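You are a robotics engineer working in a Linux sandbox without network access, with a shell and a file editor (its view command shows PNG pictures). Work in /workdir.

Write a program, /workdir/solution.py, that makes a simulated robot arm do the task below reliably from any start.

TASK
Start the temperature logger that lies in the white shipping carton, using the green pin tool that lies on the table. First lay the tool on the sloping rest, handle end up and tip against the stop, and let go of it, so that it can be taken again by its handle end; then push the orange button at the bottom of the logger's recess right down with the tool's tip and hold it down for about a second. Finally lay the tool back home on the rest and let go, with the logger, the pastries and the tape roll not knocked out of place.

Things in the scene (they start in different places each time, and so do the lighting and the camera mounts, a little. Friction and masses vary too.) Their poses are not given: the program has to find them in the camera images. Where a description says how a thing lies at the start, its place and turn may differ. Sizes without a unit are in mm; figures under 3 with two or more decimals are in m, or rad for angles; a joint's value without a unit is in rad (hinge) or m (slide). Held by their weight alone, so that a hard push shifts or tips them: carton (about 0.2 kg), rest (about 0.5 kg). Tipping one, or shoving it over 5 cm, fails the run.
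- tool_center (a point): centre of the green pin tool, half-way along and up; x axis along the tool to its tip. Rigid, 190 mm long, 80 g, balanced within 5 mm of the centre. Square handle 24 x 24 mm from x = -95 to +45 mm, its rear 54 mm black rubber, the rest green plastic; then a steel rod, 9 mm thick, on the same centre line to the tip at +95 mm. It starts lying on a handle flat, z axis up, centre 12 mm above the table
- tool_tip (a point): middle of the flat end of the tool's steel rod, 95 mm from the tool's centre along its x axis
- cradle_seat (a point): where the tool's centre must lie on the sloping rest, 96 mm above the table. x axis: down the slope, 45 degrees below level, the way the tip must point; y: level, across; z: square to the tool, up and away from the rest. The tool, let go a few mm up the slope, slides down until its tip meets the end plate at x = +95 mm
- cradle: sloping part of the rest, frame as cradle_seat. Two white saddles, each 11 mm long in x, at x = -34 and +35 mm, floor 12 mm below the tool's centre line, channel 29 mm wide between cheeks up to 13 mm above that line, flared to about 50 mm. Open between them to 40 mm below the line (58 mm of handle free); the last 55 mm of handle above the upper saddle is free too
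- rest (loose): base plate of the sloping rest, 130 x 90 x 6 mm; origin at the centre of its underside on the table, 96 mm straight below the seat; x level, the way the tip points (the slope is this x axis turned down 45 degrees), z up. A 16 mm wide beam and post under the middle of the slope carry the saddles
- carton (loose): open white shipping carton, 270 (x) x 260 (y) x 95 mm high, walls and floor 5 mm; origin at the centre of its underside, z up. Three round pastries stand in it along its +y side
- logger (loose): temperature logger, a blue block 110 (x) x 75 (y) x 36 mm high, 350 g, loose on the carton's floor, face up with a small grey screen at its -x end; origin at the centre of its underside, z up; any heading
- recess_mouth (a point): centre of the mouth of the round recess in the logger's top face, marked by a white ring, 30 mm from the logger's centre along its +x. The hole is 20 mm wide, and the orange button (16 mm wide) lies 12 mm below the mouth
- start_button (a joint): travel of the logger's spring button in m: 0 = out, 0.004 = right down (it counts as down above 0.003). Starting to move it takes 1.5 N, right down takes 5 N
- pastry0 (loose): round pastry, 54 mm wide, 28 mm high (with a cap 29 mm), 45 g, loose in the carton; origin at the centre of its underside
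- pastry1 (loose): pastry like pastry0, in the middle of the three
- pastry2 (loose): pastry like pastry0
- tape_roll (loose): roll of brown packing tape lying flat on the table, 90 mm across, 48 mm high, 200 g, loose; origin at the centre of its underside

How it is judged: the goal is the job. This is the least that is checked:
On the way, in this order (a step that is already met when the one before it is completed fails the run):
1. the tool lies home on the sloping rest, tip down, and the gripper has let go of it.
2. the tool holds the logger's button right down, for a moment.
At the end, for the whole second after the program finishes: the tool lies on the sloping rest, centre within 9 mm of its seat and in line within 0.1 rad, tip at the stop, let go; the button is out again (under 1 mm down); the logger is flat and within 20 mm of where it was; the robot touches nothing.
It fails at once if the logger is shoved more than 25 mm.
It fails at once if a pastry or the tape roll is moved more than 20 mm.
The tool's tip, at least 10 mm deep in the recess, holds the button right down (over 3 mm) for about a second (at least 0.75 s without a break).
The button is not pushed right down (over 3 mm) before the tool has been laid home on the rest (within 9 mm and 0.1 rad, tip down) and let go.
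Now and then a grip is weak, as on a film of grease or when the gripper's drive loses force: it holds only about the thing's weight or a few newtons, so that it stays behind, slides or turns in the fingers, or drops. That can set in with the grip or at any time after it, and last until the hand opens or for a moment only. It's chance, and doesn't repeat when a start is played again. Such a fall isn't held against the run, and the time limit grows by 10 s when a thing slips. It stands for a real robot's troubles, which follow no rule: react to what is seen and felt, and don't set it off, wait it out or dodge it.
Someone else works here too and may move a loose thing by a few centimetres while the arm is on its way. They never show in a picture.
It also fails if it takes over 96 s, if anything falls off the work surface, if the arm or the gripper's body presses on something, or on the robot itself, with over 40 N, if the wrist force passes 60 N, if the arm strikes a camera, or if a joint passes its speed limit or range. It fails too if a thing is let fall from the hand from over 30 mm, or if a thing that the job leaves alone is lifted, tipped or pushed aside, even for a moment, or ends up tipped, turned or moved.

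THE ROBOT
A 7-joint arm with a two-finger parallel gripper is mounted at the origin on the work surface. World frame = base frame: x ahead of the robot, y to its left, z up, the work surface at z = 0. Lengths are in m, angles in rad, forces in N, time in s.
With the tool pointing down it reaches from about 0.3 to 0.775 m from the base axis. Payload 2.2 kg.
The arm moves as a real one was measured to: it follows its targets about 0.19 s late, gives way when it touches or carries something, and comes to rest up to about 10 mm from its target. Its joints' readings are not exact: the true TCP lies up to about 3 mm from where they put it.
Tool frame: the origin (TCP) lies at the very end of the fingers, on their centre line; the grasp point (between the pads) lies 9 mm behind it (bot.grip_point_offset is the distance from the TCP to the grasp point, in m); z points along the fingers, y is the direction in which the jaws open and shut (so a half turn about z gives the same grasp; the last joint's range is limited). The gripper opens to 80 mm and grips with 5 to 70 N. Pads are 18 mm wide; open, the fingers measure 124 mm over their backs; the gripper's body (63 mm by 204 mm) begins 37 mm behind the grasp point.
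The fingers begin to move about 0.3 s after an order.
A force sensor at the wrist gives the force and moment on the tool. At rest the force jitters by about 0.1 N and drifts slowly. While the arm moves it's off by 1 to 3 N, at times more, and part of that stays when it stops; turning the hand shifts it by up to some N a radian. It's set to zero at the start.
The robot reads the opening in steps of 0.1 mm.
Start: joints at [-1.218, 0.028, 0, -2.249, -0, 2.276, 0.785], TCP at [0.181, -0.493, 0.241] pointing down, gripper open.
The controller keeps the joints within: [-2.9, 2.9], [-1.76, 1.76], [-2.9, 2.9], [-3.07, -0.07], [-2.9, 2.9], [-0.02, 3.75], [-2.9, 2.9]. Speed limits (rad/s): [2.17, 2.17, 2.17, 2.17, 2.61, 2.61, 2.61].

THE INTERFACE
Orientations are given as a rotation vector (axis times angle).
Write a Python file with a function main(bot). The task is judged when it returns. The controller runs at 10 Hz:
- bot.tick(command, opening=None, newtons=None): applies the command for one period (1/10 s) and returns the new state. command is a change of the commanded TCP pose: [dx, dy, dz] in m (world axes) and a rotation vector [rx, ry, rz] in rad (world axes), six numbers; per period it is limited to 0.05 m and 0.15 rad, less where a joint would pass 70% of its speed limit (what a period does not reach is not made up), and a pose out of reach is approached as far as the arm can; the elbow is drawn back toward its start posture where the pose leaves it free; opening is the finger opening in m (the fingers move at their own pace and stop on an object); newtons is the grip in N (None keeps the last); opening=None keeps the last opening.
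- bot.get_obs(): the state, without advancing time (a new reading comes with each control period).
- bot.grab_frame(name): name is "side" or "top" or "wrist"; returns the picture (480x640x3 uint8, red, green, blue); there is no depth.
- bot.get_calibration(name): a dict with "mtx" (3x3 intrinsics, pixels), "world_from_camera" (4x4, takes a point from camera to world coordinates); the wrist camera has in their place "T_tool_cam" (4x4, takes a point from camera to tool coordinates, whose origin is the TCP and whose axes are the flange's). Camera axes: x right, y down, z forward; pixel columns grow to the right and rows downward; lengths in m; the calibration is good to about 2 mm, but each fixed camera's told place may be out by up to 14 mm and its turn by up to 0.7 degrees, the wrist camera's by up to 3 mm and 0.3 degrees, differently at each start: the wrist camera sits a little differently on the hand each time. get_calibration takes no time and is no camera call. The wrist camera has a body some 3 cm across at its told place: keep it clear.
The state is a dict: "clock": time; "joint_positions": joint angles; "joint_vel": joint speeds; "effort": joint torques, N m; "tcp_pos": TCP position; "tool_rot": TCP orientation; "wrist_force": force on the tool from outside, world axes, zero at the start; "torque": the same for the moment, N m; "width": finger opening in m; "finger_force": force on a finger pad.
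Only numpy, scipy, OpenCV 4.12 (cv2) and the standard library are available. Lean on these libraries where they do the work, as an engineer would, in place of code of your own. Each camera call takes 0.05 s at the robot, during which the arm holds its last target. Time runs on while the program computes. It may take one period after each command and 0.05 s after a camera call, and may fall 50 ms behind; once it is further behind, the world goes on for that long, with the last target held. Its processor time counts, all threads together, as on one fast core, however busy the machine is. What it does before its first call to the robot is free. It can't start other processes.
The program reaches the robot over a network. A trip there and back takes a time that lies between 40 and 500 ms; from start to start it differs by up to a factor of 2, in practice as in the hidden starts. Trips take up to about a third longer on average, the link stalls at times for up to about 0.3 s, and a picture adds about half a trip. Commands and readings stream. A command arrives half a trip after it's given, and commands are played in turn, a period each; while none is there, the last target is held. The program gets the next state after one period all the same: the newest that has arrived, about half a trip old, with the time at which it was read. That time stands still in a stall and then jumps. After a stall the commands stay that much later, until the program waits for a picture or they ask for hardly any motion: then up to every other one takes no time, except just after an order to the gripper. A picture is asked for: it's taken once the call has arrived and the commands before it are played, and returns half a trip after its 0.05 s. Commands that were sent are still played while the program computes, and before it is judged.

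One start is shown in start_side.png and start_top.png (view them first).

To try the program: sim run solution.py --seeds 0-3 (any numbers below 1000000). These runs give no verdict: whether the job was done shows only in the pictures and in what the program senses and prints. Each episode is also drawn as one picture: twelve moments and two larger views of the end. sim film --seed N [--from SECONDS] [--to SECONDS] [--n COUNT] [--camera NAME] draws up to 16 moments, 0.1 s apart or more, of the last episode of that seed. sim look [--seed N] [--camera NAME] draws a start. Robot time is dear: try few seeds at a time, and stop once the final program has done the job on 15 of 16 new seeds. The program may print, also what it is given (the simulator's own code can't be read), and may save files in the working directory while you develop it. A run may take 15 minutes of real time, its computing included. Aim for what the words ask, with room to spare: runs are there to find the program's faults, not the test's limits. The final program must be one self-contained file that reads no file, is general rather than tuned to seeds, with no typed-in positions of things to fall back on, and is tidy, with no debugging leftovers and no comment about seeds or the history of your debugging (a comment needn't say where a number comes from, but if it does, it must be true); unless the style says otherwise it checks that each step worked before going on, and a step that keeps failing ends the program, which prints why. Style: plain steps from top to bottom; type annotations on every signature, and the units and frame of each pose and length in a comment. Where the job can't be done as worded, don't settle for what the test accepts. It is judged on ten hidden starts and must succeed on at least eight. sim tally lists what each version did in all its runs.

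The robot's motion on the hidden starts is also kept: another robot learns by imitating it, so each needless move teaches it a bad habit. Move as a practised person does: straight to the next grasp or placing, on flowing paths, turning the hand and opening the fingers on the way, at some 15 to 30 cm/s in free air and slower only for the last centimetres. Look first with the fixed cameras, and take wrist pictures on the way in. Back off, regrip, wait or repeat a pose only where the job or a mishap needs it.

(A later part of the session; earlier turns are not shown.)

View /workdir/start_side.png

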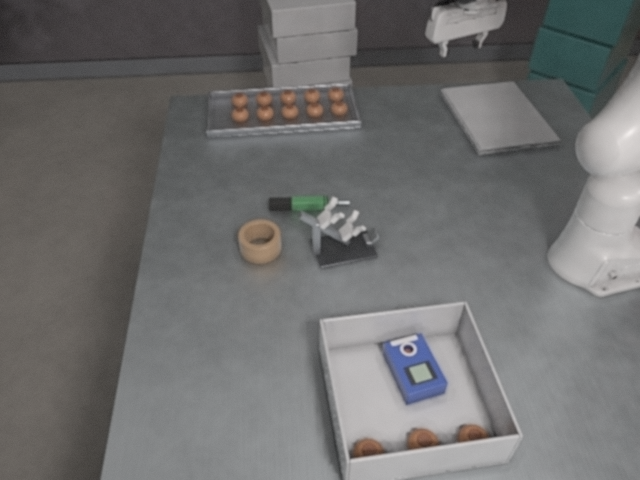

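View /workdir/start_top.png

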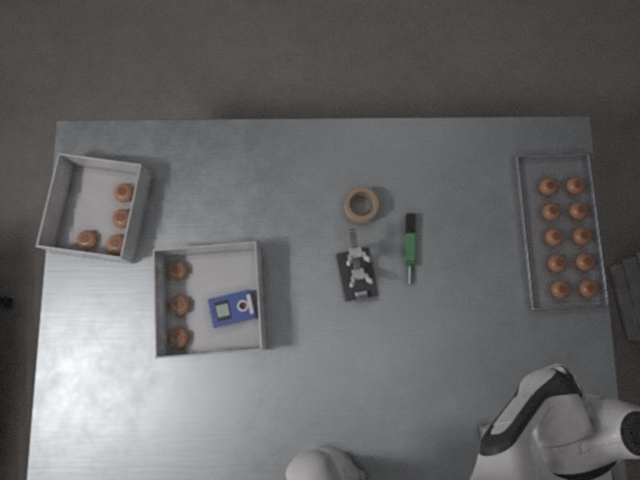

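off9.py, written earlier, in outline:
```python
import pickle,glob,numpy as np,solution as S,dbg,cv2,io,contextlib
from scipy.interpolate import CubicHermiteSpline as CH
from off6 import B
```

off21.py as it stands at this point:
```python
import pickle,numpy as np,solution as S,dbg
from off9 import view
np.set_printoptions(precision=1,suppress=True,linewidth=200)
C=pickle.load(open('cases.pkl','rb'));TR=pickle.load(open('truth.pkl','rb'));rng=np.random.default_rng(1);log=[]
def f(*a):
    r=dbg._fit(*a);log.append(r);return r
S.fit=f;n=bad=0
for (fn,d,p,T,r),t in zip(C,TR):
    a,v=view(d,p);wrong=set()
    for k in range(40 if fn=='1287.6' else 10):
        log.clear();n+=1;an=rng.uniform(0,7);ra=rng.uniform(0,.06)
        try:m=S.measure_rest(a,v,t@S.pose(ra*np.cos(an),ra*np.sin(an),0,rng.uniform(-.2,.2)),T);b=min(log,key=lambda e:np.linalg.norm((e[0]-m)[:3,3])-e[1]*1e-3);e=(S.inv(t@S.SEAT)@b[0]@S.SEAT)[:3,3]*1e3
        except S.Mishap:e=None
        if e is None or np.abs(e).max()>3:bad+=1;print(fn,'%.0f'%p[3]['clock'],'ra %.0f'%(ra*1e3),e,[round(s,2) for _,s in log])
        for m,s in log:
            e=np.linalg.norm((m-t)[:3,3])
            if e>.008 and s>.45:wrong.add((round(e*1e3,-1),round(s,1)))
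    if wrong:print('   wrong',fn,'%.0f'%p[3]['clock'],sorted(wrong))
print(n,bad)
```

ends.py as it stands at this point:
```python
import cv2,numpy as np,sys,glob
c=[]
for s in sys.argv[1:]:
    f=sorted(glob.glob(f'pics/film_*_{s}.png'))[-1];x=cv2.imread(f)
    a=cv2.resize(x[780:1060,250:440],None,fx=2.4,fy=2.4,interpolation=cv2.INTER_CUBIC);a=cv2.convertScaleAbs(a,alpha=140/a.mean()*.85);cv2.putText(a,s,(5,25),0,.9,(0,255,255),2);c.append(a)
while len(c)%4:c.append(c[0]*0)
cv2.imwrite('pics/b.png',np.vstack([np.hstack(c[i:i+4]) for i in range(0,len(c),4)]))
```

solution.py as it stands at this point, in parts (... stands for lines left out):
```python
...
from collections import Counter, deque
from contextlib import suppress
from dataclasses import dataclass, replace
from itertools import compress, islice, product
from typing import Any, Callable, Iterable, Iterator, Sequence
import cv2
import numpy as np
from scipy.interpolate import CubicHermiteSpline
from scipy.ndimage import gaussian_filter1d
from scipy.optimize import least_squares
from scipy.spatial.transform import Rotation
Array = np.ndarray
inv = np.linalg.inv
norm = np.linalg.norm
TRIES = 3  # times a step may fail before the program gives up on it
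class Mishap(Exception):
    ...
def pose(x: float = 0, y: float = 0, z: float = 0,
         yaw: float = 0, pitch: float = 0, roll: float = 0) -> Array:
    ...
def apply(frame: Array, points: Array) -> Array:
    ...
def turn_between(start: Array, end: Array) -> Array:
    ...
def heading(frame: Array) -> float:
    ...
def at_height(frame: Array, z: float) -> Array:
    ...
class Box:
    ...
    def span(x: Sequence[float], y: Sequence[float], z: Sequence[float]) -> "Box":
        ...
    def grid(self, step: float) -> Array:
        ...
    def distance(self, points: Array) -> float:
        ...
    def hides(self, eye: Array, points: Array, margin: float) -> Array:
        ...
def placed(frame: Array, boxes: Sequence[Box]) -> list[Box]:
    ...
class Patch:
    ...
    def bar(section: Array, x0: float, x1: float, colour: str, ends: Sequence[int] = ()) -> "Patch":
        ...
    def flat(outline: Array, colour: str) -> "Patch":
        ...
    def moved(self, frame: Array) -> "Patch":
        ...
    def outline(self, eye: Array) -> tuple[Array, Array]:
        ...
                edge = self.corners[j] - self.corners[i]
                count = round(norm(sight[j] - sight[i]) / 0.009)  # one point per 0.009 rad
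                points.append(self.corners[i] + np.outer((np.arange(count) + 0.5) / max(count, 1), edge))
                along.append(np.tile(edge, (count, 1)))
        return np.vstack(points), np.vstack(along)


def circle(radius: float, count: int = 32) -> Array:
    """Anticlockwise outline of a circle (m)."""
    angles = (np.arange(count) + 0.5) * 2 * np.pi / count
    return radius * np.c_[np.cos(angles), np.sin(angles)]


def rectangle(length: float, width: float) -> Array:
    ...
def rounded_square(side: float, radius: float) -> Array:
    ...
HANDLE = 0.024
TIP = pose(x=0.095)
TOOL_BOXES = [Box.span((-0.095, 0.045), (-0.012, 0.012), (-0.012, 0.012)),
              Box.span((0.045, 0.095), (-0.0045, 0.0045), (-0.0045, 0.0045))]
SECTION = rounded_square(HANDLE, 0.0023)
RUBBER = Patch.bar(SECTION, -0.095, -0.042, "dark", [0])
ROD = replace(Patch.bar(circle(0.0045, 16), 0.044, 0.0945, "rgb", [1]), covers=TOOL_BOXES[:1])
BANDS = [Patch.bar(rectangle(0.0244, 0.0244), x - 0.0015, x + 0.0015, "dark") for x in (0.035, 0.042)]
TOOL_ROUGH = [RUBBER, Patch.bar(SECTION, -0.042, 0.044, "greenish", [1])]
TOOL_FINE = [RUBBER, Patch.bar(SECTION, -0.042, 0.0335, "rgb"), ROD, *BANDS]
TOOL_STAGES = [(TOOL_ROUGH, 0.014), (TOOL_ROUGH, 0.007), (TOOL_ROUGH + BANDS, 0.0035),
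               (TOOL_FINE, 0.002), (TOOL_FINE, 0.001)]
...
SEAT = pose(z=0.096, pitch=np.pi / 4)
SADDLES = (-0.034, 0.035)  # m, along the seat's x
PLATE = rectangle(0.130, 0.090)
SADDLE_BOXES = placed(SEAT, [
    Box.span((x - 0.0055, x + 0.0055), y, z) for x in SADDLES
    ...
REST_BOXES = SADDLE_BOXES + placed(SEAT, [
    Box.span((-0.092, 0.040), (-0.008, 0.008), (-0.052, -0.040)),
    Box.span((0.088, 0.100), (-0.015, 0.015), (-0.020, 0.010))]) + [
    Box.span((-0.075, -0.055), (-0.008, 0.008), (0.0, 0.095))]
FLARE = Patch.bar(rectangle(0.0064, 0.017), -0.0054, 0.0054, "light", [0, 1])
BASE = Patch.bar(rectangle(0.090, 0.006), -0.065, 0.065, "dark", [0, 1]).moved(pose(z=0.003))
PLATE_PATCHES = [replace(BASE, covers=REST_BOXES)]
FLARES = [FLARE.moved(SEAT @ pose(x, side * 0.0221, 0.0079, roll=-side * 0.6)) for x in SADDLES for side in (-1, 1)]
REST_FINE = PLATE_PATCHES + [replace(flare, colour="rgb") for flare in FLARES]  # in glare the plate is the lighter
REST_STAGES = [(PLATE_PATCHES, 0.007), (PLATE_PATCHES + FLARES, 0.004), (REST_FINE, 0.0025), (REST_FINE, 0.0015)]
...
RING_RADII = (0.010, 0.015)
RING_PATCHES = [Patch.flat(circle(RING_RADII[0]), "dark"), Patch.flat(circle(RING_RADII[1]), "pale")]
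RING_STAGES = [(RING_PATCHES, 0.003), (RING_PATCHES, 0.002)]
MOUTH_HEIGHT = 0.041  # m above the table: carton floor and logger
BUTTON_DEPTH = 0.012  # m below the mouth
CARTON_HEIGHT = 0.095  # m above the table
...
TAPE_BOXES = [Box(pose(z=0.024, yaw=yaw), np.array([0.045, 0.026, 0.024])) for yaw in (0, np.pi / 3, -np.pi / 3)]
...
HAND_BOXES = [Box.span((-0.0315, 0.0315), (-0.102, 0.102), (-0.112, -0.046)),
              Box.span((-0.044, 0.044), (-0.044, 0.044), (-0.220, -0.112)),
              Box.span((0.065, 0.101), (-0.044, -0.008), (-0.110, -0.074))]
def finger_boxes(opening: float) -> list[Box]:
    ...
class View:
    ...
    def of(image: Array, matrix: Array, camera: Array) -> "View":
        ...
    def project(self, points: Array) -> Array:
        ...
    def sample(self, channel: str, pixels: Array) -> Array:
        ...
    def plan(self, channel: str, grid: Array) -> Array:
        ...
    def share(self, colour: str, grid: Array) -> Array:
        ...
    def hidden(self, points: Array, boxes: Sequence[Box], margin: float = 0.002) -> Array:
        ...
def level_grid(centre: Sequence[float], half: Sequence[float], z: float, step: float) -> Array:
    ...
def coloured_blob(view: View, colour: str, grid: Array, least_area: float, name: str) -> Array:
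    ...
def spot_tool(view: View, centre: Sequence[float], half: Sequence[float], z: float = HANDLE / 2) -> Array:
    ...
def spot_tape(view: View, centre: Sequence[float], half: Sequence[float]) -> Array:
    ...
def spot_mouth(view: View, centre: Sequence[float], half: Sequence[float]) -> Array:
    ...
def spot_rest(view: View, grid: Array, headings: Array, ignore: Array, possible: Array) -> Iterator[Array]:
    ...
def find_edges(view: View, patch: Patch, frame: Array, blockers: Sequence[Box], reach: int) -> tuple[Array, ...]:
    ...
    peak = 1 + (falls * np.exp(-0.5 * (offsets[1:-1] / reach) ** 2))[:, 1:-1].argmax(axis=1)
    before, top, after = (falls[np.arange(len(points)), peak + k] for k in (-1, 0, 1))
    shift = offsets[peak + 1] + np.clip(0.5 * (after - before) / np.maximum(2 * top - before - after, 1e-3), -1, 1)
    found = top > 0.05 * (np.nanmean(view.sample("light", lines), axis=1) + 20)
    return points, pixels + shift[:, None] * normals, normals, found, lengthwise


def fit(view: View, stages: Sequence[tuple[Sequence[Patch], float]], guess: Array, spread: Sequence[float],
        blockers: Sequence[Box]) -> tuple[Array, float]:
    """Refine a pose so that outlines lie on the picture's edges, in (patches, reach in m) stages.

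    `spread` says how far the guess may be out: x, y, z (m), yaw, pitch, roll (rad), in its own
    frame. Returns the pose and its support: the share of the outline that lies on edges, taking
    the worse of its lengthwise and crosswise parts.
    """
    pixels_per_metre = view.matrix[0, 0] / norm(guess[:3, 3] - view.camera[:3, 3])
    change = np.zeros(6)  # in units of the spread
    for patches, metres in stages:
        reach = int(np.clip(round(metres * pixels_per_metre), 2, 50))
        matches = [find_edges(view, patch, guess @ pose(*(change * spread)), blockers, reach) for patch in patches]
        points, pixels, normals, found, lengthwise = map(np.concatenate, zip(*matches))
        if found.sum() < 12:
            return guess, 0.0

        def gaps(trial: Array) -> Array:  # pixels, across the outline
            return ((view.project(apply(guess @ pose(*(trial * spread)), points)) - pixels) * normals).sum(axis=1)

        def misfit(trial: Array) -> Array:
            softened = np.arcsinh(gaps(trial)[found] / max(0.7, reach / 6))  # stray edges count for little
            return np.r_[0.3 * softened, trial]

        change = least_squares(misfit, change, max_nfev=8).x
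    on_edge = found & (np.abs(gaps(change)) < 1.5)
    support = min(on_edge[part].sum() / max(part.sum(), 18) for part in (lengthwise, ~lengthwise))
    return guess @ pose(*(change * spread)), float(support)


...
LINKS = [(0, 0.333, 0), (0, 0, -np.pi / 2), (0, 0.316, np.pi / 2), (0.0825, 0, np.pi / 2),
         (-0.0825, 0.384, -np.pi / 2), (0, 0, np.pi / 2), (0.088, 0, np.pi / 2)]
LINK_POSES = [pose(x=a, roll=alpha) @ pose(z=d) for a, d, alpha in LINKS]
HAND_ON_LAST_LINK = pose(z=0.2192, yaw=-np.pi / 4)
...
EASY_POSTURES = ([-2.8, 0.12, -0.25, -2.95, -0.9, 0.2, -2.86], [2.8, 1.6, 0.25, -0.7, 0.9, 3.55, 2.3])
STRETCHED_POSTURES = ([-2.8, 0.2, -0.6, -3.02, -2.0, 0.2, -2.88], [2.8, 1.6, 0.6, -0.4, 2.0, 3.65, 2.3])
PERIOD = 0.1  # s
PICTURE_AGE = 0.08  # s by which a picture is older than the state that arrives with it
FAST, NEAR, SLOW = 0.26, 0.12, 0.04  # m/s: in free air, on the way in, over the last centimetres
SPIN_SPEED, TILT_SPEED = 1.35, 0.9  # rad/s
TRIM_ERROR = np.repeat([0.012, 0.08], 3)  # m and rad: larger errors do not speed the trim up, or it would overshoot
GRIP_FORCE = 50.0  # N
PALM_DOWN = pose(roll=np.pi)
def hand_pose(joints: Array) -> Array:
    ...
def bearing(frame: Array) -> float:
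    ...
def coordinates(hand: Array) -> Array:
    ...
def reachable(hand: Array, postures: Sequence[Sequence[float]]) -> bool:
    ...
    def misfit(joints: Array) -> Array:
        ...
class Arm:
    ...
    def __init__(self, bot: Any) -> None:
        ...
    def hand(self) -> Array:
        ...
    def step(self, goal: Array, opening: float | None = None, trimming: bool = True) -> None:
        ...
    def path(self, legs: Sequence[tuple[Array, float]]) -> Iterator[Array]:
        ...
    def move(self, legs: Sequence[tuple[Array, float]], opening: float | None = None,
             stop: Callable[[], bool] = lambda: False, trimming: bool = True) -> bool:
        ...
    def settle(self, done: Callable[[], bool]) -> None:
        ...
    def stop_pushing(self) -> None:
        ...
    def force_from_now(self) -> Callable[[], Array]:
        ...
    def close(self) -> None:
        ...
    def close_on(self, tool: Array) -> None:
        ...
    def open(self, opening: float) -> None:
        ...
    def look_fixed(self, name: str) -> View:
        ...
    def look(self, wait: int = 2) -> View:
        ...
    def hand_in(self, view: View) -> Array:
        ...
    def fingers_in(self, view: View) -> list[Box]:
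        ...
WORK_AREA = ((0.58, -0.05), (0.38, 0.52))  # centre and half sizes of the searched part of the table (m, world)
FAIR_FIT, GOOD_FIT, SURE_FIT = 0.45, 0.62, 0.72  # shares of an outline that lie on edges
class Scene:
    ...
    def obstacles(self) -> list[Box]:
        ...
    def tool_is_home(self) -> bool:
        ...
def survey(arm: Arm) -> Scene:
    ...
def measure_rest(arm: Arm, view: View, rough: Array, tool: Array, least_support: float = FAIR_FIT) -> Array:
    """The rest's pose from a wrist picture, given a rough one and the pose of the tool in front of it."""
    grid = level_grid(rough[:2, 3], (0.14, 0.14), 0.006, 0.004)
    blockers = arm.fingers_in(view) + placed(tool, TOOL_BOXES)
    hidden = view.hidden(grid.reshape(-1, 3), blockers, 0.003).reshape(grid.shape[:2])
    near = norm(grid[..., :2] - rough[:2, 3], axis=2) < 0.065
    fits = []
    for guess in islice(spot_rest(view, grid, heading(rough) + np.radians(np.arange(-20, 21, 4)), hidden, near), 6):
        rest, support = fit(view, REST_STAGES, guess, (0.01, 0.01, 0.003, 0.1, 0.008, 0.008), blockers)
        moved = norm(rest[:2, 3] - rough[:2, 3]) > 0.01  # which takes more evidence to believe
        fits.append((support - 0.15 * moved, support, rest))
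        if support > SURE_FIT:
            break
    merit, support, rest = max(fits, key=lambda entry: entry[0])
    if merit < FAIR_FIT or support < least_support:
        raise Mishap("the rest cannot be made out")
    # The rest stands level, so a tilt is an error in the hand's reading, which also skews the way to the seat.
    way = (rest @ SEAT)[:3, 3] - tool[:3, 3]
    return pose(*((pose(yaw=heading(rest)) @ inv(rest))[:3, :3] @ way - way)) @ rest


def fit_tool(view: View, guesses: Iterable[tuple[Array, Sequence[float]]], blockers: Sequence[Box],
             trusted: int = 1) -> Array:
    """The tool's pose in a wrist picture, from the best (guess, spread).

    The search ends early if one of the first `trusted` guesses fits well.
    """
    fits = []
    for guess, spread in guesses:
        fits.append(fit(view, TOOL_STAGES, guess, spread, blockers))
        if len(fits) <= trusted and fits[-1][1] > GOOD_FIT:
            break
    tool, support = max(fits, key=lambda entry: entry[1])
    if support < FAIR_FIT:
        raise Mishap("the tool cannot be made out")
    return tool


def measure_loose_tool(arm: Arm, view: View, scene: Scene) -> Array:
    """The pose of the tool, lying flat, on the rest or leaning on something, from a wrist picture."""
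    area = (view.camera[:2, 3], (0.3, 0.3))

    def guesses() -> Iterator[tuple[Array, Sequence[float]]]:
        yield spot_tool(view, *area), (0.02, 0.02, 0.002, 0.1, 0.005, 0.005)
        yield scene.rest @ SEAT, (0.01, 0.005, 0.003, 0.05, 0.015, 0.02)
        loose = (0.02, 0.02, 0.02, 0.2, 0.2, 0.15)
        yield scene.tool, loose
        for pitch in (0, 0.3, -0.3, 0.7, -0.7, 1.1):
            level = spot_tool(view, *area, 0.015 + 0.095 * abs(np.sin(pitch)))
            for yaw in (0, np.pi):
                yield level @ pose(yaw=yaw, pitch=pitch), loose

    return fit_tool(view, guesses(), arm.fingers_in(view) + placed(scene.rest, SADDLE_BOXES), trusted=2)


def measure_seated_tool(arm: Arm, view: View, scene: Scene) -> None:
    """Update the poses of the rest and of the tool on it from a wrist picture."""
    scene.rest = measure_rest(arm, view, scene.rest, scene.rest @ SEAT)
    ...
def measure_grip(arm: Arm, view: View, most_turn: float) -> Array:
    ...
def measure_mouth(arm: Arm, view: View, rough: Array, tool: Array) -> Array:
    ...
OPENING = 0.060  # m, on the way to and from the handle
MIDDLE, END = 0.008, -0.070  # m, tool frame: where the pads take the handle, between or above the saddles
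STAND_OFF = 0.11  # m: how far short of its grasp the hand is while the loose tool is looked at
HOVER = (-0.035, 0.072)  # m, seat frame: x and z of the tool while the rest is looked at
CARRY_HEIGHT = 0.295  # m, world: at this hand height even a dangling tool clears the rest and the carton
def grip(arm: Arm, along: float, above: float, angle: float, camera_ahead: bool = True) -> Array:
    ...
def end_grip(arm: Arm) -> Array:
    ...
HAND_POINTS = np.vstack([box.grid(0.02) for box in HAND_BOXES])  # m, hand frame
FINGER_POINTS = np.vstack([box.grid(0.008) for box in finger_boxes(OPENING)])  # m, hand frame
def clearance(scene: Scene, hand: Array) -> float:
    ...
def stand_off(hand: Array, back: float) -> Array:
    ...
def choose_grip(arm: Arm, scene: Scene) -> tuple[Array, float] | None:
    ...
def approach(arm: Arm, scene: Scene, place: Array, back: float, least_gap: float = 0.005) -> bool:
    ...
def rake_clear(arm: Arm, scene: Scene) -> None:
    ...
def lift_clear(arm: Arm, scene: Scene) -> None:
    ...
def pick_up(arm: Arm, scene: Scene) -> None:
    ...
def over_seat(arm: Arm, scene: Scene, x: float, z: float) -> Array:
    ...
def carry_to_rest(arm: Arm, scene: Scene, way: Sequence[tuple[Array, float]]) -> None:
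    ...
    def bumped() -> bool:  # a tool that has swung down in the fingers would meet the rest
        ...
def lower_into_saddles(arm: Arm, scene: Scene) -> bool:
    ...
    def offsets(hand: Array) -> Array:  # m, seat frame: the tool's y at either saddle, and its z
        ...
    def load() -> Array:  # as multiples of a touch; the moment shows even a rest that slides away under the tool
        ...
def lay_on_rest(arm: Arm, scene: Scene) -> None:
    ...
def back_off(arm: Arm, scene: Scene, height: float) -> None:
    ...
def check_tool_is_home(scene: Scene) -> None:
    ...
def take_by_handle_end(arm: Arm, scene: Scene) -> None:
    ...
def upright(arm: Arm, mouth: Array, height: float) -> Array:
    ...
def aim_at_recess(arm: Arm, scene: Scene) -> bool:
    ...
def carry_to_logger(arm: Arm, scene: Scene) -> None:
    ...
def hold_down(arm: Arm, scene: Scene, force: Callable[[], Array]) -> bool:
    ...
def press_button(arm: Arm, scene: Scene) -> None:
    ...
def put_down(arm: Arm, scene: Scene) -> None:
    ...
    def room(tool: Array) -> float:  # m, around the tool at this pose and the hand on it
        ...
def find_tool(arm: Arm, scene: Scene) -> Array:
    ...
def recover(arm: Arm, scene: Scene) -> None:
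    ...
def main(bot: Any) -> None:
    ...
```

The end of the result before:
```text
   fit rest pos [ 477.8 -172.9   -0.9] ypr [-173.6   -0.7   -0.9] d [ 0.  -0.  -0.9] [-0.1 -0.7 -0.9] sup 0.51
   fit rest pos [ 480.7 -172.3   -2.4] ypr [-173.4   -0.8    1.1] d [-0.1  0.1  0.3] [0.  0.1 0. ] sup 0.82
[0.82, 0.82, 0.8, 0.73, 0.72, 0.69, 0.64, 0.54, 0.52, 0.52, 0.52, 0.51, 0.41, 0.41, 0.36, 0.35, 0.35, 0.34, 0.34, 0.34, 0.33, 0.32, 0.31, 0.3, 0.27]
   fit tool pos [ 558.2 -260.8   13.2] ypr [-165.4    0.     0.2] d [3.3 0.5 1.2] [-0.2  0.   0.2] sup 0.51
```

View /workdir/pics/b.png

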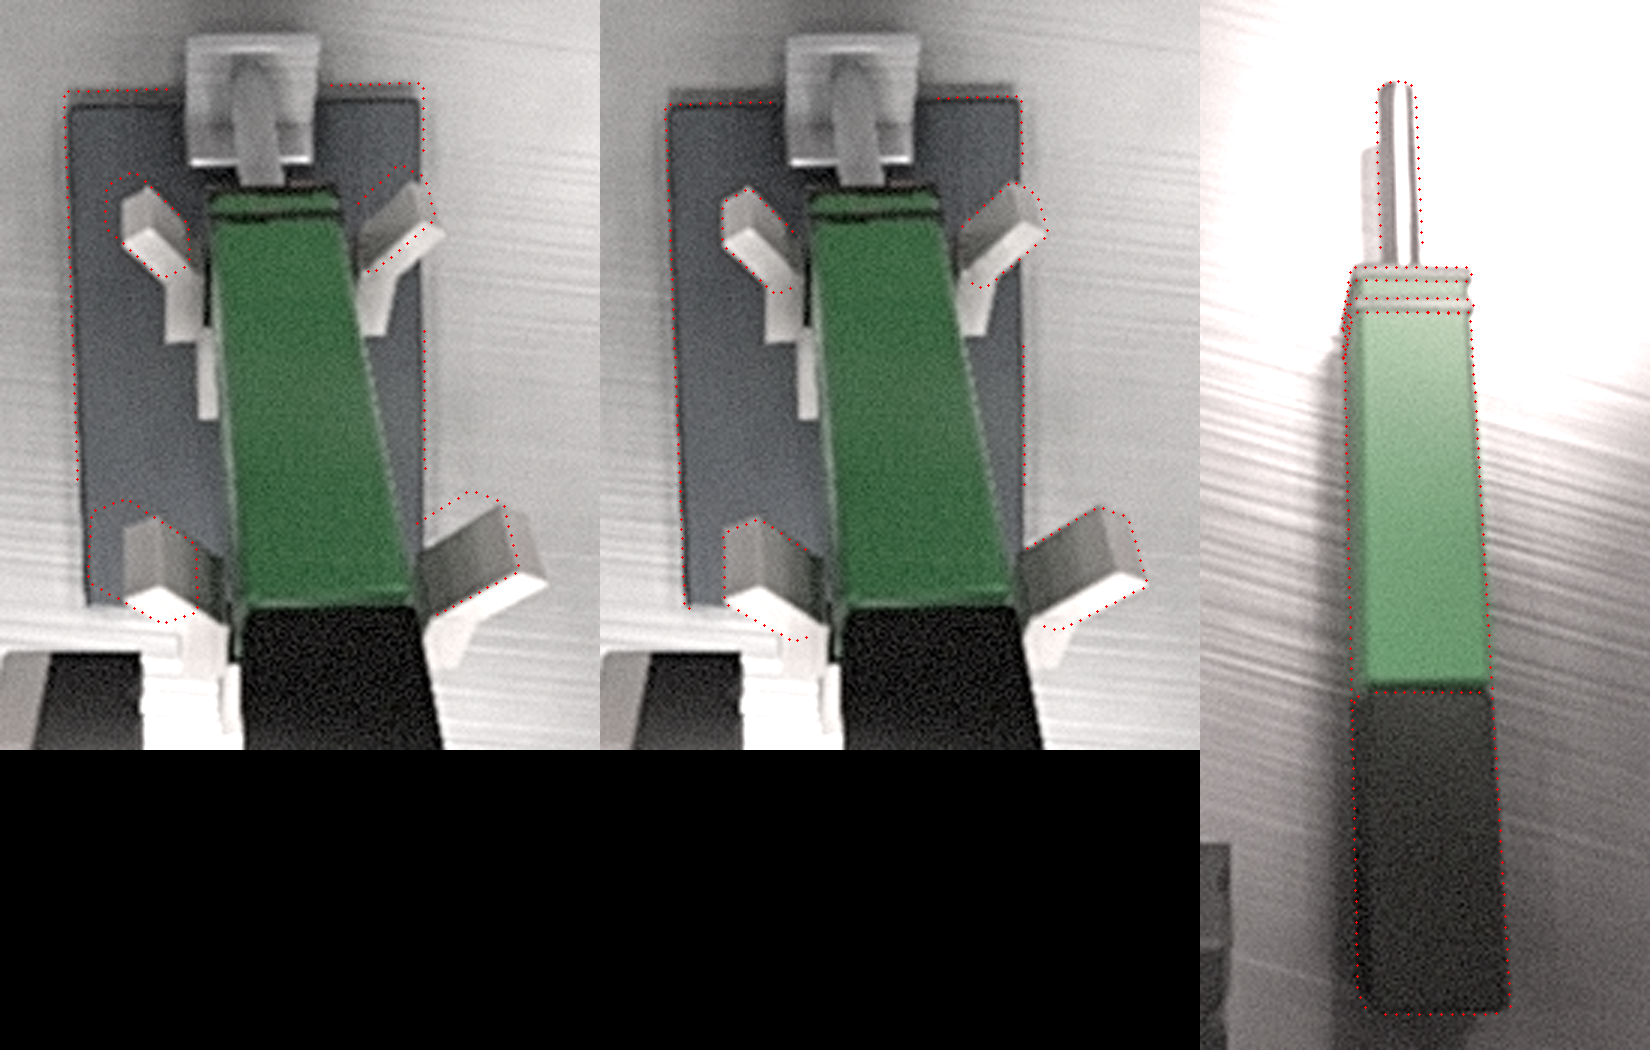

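```bash
cd /workdir && cat > off29.py <<'E'
import pickle,glob,itertools,numpy as np,solution as S,dbg,io,contextlib
from off9 import view
sp=(0.01, 0.01, 0.003, 0.1, 0.008, 0.008);V=[]
for (f,d,p,T,r) in pickle.load(open('cases.pkl','rb')):V.append((f,d,p,T,r))
for f in sorted(glob.glob('data/r*.pkl'))[12:]:
    d=pickle.load(open(f,'rb'));ev=d['extra'][0]
    for i,nm in ev:
        if nm=='back_off':
            P=[p for p in d['pics'] if p[4]>i]
            if not P:continue
            a,v=view(d,P[0]);r=a.hand_in(v)@S.inv(S.SEAT@S.pose(z=.05)@S.end_grip(a));r=S.pose(*r[:2,3],0,S.heading(r));V.append((f[12:-4]+'s',dict(cal=d['cal']),P[0],r@S.SEAT,r))
    if d['log'][-1][3]['clock']>70 and '31.9'and f[12:-4]>'3339':
        for p in d['pics']:
            if 32<p[3]['clock']<33:
                a,v=view(d,p);V.append((f[12:-4]+'h',dict(cal=d['cal']),p,a.hand_in(v)@S.inv(S.end_grip(a))@S.pose(x=-.005),S.pose(.4479,.0109,0,np.radians(-170.3))))
pickle.dump(V,open('views.pkl','wb'))
G=list(itertools.product((-.004,0,.004),(-.003,0,.003),(-.004,0),(-.015,0,.015)));M=[];log=[];rng=np.random.default_rng(0)
def f_(*a):
    r=dbg._fit(*a);log.append(r);return r
S.fit=f_
for f,d,p,T,r in V:
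    a,v=view(d,p);bl=a.fingers_in(v)+S.placed(T,S.TOOL_BOXES)
    for k in range(2):
        log.clear()
        try:S.measure_rest(a,v,r@S.pose(*rng.uniform(-.004,.004,2)),T)
        except S.Mishap:pass
        if not log:continue
        b,s=max(log,key=lambda e:e[1])
        if s>.72:continue
        b=S.pose(*b[:2,3],0,S.heading(b));row=[[dbg._fit(v,S.REST_STAGES[1:],b@S.pose(x,y,z,roll=ro),sp,bl)[1] for x,y,z,ro in G]];M.append([s]+row[0]);print(f,'%.2f best %.2f n>.72: %d'%(s,max(row[0]),sum(x>.72 for x in row[0])),flush=True)
M=np.array(M);cur=M[:,0].copy();print(len(V),cur.mean())
for k in range(6):
    j=np.argmax([np.minimum(np.maximum(cur,M[:,i+1]),.76).sum() for i in range(len(G))]);cur=np.maximum(cur,M[:,j+1]);print(G[j],cur.mean().round(3),cur.min().round(2))
E
python off29.py
```

```text
9547.8 0.64 best 0.66 n>.72: 0
9547.8 0.62 best 0.66 n>.72: 0
1262.6 0.68 best 0.93 n>.72: 34
8959.9s 0.49 best 0.78 n>.72: 14
8959.9s 0.49 best 0.79 n>.72: 15
9547.3s 0.60 best 0.84 n>.72: 22
9547.8s 0.68 best 0.71 n>.72: 0
9547.8s 0.70 best 0.71 n>.72: 0
9662.9s 0.61 best 0.91 n>.72: 21
9712.2s 0.69 best 0.73 n>.72: 7
9712.2s 0.40 best 0.75 n>.72: 3
9712.2s 0.47 best 0.61 n>.72: 0
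9712.2s 0.46 best 0.61 n>.72: 0
0201.2s 0.71 best 0.82 n>.72: 14
0201.2s 0.71 best 0.81 n>.72: 15
0201.2s 0.64 best 0.87 n>.72: 19
0201.2s 0.66 best 0.86 n>.72: 19
1086.3s 0.65 best 0.82 n>.72: 20
1086.3s 0.65 best 0.82 n>.72: 21
1086.3s 0.71 best 0.79 n>.72: 24
1086.3s 0.69 best 0.79 n>.72: 23
1287.6s 0.71 best 0.73 n>.72: 2
1287.6s 0.71 best 0.72 n>.72: 2
1287.6s 0.61 best 0.74 n>.72: 9
1287.6s 0.65 best 0.76 n>.72: 9
2843.5s 0.70 best 0.73 n>.72: 1
2843.5s 0.72 best 0.72 n>.72: 1
2843.5s 0.69 best 0.72 n>.72: 1
2843.5s 0.69 best 0.72 n>.72: 2
2854.6s 0.54 best 0.74 n>.72: 7
2854.6s 0.54 best 0.73 n>.72: 7
3139.8s 0.68 best 0.71 n>.72: 0
3139.8s 0.68 best 0.71 n>.72: 0
3339.2s 0.71 best 0.72 n>.72: 2
3339.2s 0.71 best 0.72 n>.72: 2
3688.5s 0.67 best 0.81 n>.72: 15
3688.5s 0.67 best 0.81 n>.72: 15
3691.4s 0.63 best 0.66 n>.72: 0
3691.4s 0.63 best 0.66 n>.72: 0
3731.2h 0.59 best 0.81 n>.72: 4
3731.2h 0.59 best 0.81 n>.72: 4
4117.2s 0.48 best 0.83 n>.72: 9
4117.2s 0.49 best 0.84 n>.72: 9
4117.2s 0.38 best 0.80 n>.72: 2
4117.2s 0.36 best 0.48 n>.72: 0
4117.2s 0.43 best 0.86 n>.72: 12
4117.2s 0.49 best 0.86 n>.72: 14
147 0.6110068017111092
(-0.004, -0.003, -0.004, 0.015) 0.717 0.36
(0.004, -0.003, -0.004, 0.015) 0.737 0.48
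(-0.004, -0.003, 0, 0) 0.747 0.48
(0.004, -0.003, 0, 0.015) 0.749 0.48
(-0.004, -0.003, -0.004, 0) 0.751 0.48
(0.004, -0.003, -0.004, 0) 0.752 0.48
```

```bash
cd /workdir && python - <<'E'
s=open('solution.py').read()
old=s[s.index('''    """The rest's pose from a wrist picture, given a rough one and the pose of the tool'''):s.index("        fits.append((support - 0.15 * moved")]
new='''    """The rest's pose from a wrist picture, given a rough one and the pose of the tool in front of it."""
    def guesses() -> Iterator[tuple[Sequence[tuple[Sequence[Patch], float]], Array]]:
        headings = heading(rough) + np.radians(np.arange(-20, 21, 4))
        for spot in islice(spot_rest(view, grid, headings, hidden, near), 4):
            yield REST_STAGES, spot
        # Shadows and reflections can hold a fit a few mm off, so the best one is nudged and fitted again.
        best = max(fits, key=lambda entry: entry[0])[2]
        level = pose(*best[:2, 3], 0, heading(best))
        for side, x in product((1, -1), (-0.004, 0.004)):
            yield REST_STAGES[1:], level @ pose(x, -0.003 * side, -0.004, roll=0.015 * side)

    grid = level_grid(rough[:2, 3], (0.14, 0.14), 0.006, 0.004)
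    blockers = arm.fingers_in(view) + placed(tool, TOOL_BOXES)
    hidden = view.hidden(grid.reshape(-1, 3), blockers, 0.003).reshape(grid.shape[:2])
    near = norm(grid[..., :2] - rough[:2, 3], axis=2) < 0.065
    fits = []
    for stages, guess in guesses():
        rest, support = fit(view, stages, guess, (0.01, 0.01, 0.003, 0.1, 0.008, 0.008), blockers)
        moved = norm(rest[:2, 3] - rough[:2, 3]) > 0.014  # which takes more evidence to believe
'''
s=s.replace(old,new)
s=s.replace("Iterator[tuple[Sequence[tuple[Sequence[Patch], float]], Array]]","Iterator[tuple[Stages, Array]]")
s=s.replace('''def fit(view: View, stages: Sequence[tuple[Sequence[Patch], float]], guess: Array, spread: Sequence[float],
        blockers: Sequence[Box]) -> tuple[Array, float]:
    """Refine a pose so that outlines lie on the picture's edges, in (patches, reach in m) stages.''','''def fit(view: View, stages: Stages, guess: Array, spread: Sequence[float],
        blockers: Sequence[Box]) -> tuple[Array, float]:
    """Refine a pose, stage by stage, so that outlines lie on the picture's edges.''')
s=s.replace('''def circle(radius''','''Stages = Sequence[tuple[Sequence[Patch], float]]  # for each stage of a fit, the patches and the search's reach (m)


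def circle(radius''')
old=s[s.index("def fit_tool("):s.index("def measure_loose_tool")]
new='''def fit_tool(view: View, guesses: Iterable[tuple[Array, Sequence[float]]], blockers: Sequence[Box],
             likely: int = 1, lead: float = 0.0) -> Array:
    """The tool's pose in a wrist picture, from the best (guess, spread).

    The first `likely` guesses end the search if they fit well, and others must beat their support by `lead`.
    """
    fits = []
    for number, (guess, spread) in enumerate(guesses):
        tool, support = fit(view, TOOL_STAGES, guess, spread, blockers)
        if support >= FAIR_FIT:
            fits.append((support + lead * (number < likely), tool))
        if number < likely and support > GOOD_FIT:
            break
    if not fits:
        raise Mishap("the tool cannot be made out")
    return max(fits, key=lambda entry: entry[0])[1]


'''
s=s.replace(old,new).replace("SADDLE_BOXES), trusted=2)","SADDLE_BOXES), likely=2, lead=0.17)")
open('solution.py','w').write(s)
E
awk 'length>120' solution.py
cat > off30.py <<'E'
import pickle,glob,numpy as np,solution as S,dbg,time
from off9 import view
np.set_printoptions(precision=1,suppress=True)
log=[];rng=np.random.default_rng(0);SS=[];t0=time.process_time()
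def f_(*a):
    r=dbg._fit(*a);log.append(r);return r
S.fit=f_
for f,d,p,T,r in pickle.load(open('views.pkl','rb')):
    a,v=view(d,p);o=[];su=[]
    for k in range(3):
        log.clear()
        try:o.append((S.measure_rest(a,v,r@S.pose(*rng.uniform(-.012,.012,2)),T)@S.SEAT)[:3,3]*1e3)
        except S.Mishap:o.append([np.nan]*3)
        su.append(round(max([s for _,s in log]+[0]),2))
    SS+=su
    if not np.ptp(o,axis=0).max()<2 or min(su)<.62:print(f,'%.0f'%p[3]['clock'],np.ptp(o,axis=0),su)
print(np.percentile(SS,[0,2,5,20,50]).tolist())
for f in sorted(glob.glob('data/r*.pkl')):
    d=pickle.load(open(f,'rb'));c=d['cal']['top']
    class A:look_fixed=staticmethod(lambda n:S.View.of(d['pics'][0][1],c['mtx'],c['world_from_camera']))
    sc=S.survey(A);a,v=view(d,d['pics'][1]);log.clear();T=S.measure_loose_tool(a,v,sc)
    if len(log)>1:print('first look',f[12:-4],T[:3,3]*1e3,T[2,0].round(2),[round(s,2) for _,s in log])
E
python off30.py; python an13.py | grep -v 'back_off True'; python off21.py | grep -v -e ' fit ' -e '^0201.2 30' |cut -c1-150
```

```text
1287.6 17 [nan nan nan] [0.78, 0.78, 0.3]
9712.2s 47 [1.6 2.6 0.9] [0.54, 0.6, 0.54]
3731.2h 33 [12.2  5.9  2.1] [0.81, 0.81, 0.48]
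[0.3, 0.65, 0.71, 0.75, 0.83]
first look 3139.8 [ 412.7 -430.2    9.2] 0.0 [0.56, 0.0, 0.15, 0.6, 0.33, 0.57, 0.4, 0.59, 0.28, 0.51, 0.36, 0.12, 0.31, 0.1, 0.18]
first look 4137.1 [ 558.2 -260.8   13.2] -0.0 [0.51, 0.0, 0.21, 0.62, 0.26, 0.52, 0.41, 0.59, 0.17, 0.6, 0.22, 0.39, 0.17, 0.21, 0.16]
8959.9 back_off FAIL ['0.22', '0.21', '0.28', '0.29']
9685.0 find_tool [ 65.3 244.3 -55.0] [-89.8  31.2] ['0.85'] 1
9712.2 back_off FAIL []
9712.2 find_tool [ 47.1  14.2   0.9] [-0.1  6.3] ['0.33', '0.13', '0.0'] 15
9712.2 back_off FAIL []
9776.6 find_tool [ 148.0  202.1   23.7] [-34.8  66.3] ['0.65'] 1
1040.6 find_tool [ 57.0  86.4 -59.4] [-6.4 70.5] ['0.8'] 1
1040.6 find_tool [ 58.9  88.6 -59.5] [-6.2 70.6] ['0.89'] 1
1040.6 find_tool [ 60.9  90.7 -58.8] [-6.8 70.6] ['0.79'] 1
1073.3 find_tool [ 93.3 159.5 -26.2] [-17.2  69.6] ['0.85'] 1
1086.3 find_tool [ 1.3  3.6  0.6] [-4.6  0.4] ['0.5', '0.83'] 2
1287.6 find_tool [105.0 203.4 -13.5] [-41.0  64.4] ['0.79'] 1
2336.6 back_off FAIL ['0.31', '0.23', '0.26', '0.27']
2336.6 find_tool [ 65.1   4.8   7.2] [-0.8 12.2] ['0.52', '0.12', '0.0'] 15
2336.6 find_tool [ 65.6   4.3   6.4] [-1.0 11.9] ['0.53', '0.09', '0.0'] 15
2336.6 find_tool [ 64.5   4.4   7.2] [-1.0 12.0] ['0.53', '0.12', '0.0'] 15
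2479.5 back_off FAIL ['0.27', '0.19', '0.3', '0.24']
2479.5 find_tool [73.8  1.7 -0.3] [  0.3  16.3] ['0.47', '0.14', '0.0'] 15
2479.5 find_tool [ 25.7 141.4 -96.7] [-30.5  67.5] ['0.88'] 1
2479.5 find_tool [ 2.1  3.2 -0.9] [-1.1  0.4] ['0.56', '0.9'] 2
2854.6 find_tool [ 76.7 224.1 -44.9] [-63.3  54.7] ['0.82'] 1
3339.2 find_tool [ 72.0 201.8 -49.0] [-63.9  54.2] ['0.76'] 1
3339.2 back_off FAIL ['0.13', '0.27', '0.13', '0.27']
3339.2 find_tool [46.7 33.7 -3.7] [  2.1  10.1] ['0.25', '0.15', '0.0'] 15
3339.2 find_tool FAIL ['0.62', '0.0', '0.03', '0.77']
3731.2 back_off FAIL ['0.28', '0.21', '0.22', '0.25']
3731.2 find_tool [ 52.2   2.2   5.9] [-2.6  7.8] ['0.57', '0.26', '0.0'] 15
3731.2 find_tool [ 44.5 394.5 -84.6] [-72.6  49.4] ['0.74'] 1
4117.2 find_tool [ 1.3  2.6 -0.4] [-0.2  0.2] ['0.53', '0.83'] 2
4117.2 find_tool [ 1.8  2.2 -0.2] [-0.4 -0.9] ['0.35', '0.83'] 2
4137.1 find_tool [  15.0  215.0 -106.3] [ 41.4  64.4] ['0.88'] 1
101
1287.6 17 ra 52 None [0.27, 0.21, 0.24, 0.03, 0.24, 0.27, 0.3, 0.15]
1287.6 17 ra 25 None [0.2, 0.25, 0.26, 0.27, 0.24, 0.25, 0.29, 0.15]
1287.6 17 ra 41 None [0.27, 0.21, 0.19, 0.29, 0.24, 0.24, 0.28, 0.17]
1287.6 20 ra 31 None [0.29, 0.25, 0.15, 0.14, 0.18, 0.18, 0.12, 0.13]
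1287.6 20 ra 28 None [0.24, 0.11, 0.12, 0.16, 0.29, 0.1, 0.27, 0.12]
1287.6 20 ra 51 None [0.12, 0.26, 0.18, 0.12, 0.25, 0.17, 0.22, 0.2]
1287.6 20 ra 44 None [0.29, 0.14, 0.14, 0.27, 0.25, 0.18, 0.22, 0.21]
1287.6 20 ra 54 None [0.12, 0.27, 0.22, 0.18, 0.27, 0.22, 0.25, 0.13]
1287.6 20 ra 51 None [0.21, 0.29, 0.26, 0.23, 0.27, 0.09, 0.22, 0.09]
870 19
```

```bash
cd /workdir && sed -i 's/headings, hidden, near), 4):/headings, hidden, near), 6):/' solution.py; python off21.py | grep -v -e ' fit ' -e '^0201.2 30' |cut -c1-150; python off30.py | head -4; sim run solution.py --seeds 440-443 | grep -v drawn
```

```text
1262.6 11 ra 31 [-19.8  -0.4 -14. ] [0.57, 0.23, 0.6, 0.13, 0.53, 0.15, 0.49, 0.3, 0.52, 0.32]
   wrong 1262.6 11 [(np.float64(20.0), 0.5), (np.float64(30.0), 0.5)]
1287.6 17 ra 52 None [0.27, 0.21, 0.24, 0.03, 0.13, 0.13, 0.24, 0.27, 0.3, 0.15]
870 12
9712.2s 47 [1.6 2.6 0.9] [0.54, 0.6, 0.54]
3731.2h 33 [12.2  5.9  2.1] [0.81, 0.81, 0.48]
[0.48, 0.65, 0.71, 0.76, 0.83]
first look 3139.8 [ 412.7 -430.2    9.2] 0.0 [0.56, 0.0, 0.15, 0.6, 0.33, 0.57, 0.4, 0.59, 0.28, 0.51, 0.36, 0.12, 0.31, 0.1, 0.18]
seed 440: ran (36.05 s, 1.28 s of it while the program computed)
  peaks (forces smoothed over 0.04 s; joint_speed as a share of its limit): {'wrist_N': 8.53, 'joint_speed': 0.47}; upsets: ['pin_tool was moved 21 mm at 1.6 s']
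  printed:
    done at 34.6 s: the logger is started and the tool lies home on the rest
seed 441: ran (40.28 s, 1.21 s of it while the program computed)
  peaks (forces smoothed over 0.04 s; joint_speed as a share of its limit): {'wrist_N': 8.41, 'joint_speed': 0.59}; upsets: ['pin_tool was moved 18 mm at 2.1 s']
  printed:
    the tool caught on the rest
    done at 38.6 s: the logger is started and the tool lies home on the rest
seed 442: ran (34.28 s, 0.99 s of it while the program computed)
  peaks (forces smoothed over 0.04 s; joint_speed as a share of its limit): {'wrist_N': 8.61, 'joint_speed': 0.53}; upsets: ['pin_tool was moved 16 mm at 1.5 s']
  printed:
    done at 32.8 s: the logger is started and the tool lies home on the rest
seed 443: ran (34.8 s, 0.82 s of it while the program computed)
  peaks (forces smoothed over 0.04 s; joint_speed as a share of its limit): {'wrist_N': 8.72, 'joint_speed': 0.53}
  printed:
    done at 33.4 s: the logger is started and the tool lies home on the rest
4 run
```

```bash
cd /workdir && sim run solution.py --seeds 444-447 | grep -v drawn; python ends.py 440 441 442 443 444 445 446 447
```

View /workdir/pics/b.png

```text
seed 444: ran (33.12 s, 1.02 s of it while the program computed)
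  peaks (forces smoothed over 0.04 s; joint_speed as a share of its limit): {'wrist_N': 8.74, 'joint_speed': 0.55}; upsets: ['pin_tool was moved 20 mm at 2.8 s']
  printed:
    done at 31.7 s: the logger is started and the tool lies home on the rest
seed 445: ran (36.46 s, 0.99 s of it while the program computed)
  peaks (forces smoothed over 0.04 s; joint_speed as a share of its limit): {'wrist_N': 8.89, 'joint_speed': 0.64}
  printed:
    done at 35.0 s: the logger is started and the tool lies home on the rest
seed 446: ran (38.76 s, 1.07 s of it while the program computed)
  peaks (forces smoothed over 0.04 s; joint_speed as a share of its limit): {'wrist_N': 8.86, 'joint_speed': 0.65}; upsets: ['pin_tool was moved 15 mm at 1.6 s']
  printed:
    the tool caught on the rest
    done at 37.3 s: the logger is started and the tool lies home on the rest
seed 447: ran (36.14 s, 1.4 s of it while the program computed)
  peaks (forces smoothed over 0.04 s; joint_speed as a share of its limit): {'wrist_N': 7.54, 'joint_speed': 0.57}; upsets: ['pin_tool was moved 22 mm at 2.0 s']
  printed:
    done at 34.7 s: the logger is started and the tool lies home on the rest
4 run
```

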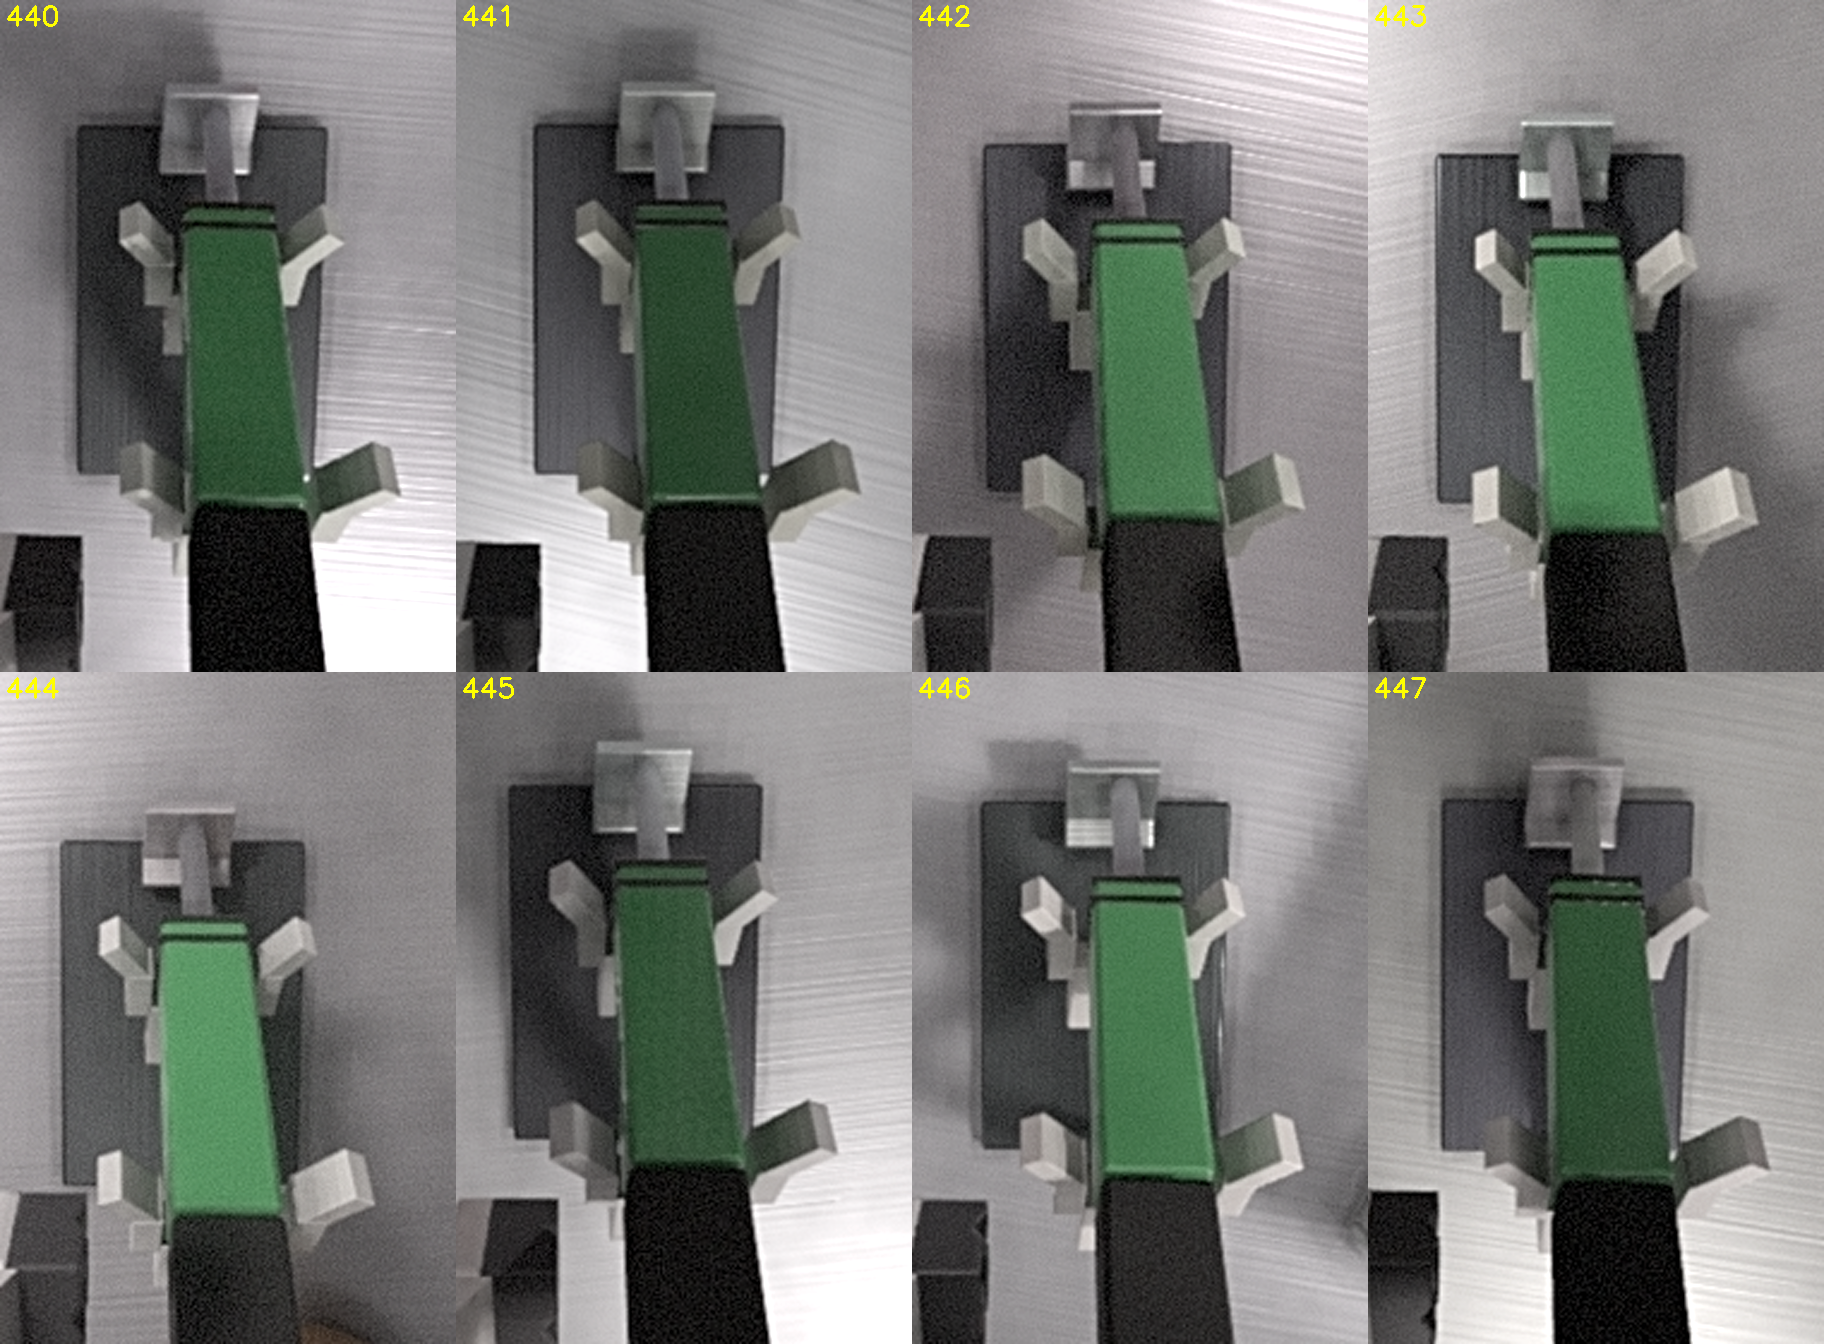

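```bash
cd /workdir && sim run solution.py --seeds 448-451 | grep -v drawn
```

```text
seed 448: ran (43.17 s, 1.7 s of it while the program computed)
  peaks (forces smoothed over 0.04 s; joint_speed as a share of its limit): {'wrist_N': 8.82, 'joint_speed': 0.66}; upsets: ['pin_tool was moved 22 mm at 2.8 s']
  printed:
    mishap at 8.5 s: the tool slipped out of the fingers
    done at 41.7 s: the logger is started and the tool lies home on the rest
seed 449: ran (36.56 s, 1.65 s of it while the program computed)
  peaks (forces smoothed over 0.04 s; joint_speed as a share of its limit): {'wrist_N': 8.12, 'joint_speed': 0.69}; upsets: ['pin_tool was moved 28 mm at 3.2 s']
  printed:
    done at 35.1 s: the logger is started and the tool lies home on the rest
seed 450: ran (78.86 s, 2.53 s of it while the program computed)
  peaks (forces smoothed over 0.04 s; joint_speed as a share of its limit): {'wrist_N': 8.65, 'joint_speed': 0.68}
  printed:
    mishap at 7.8 s: the tool slipped out of the fingers
    the tip did not get the button down
    the tip did not get the button down
    the tip did not get the button down
    mishap at 38.4 s: the button cannot be pushed
    done at 77.2 s: the logger is started and the tool lies home on the rest
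seed 451: ran (55.41 s, 2.67 s of it while the program computed)
  peaks (forces smoothed over 0.04 s; joint_speed as a share of its limit): {'wrist_N': 8.64, 'joint_speed': 0.67}
  printed:
    seen from close by, the tool needs another approach
    mishap at 11.7 s: the tool cannot be made out
    the tool caught on the rest
    done at 54.0 s: the logger is started and the tool lies home on the rest
4 run
```

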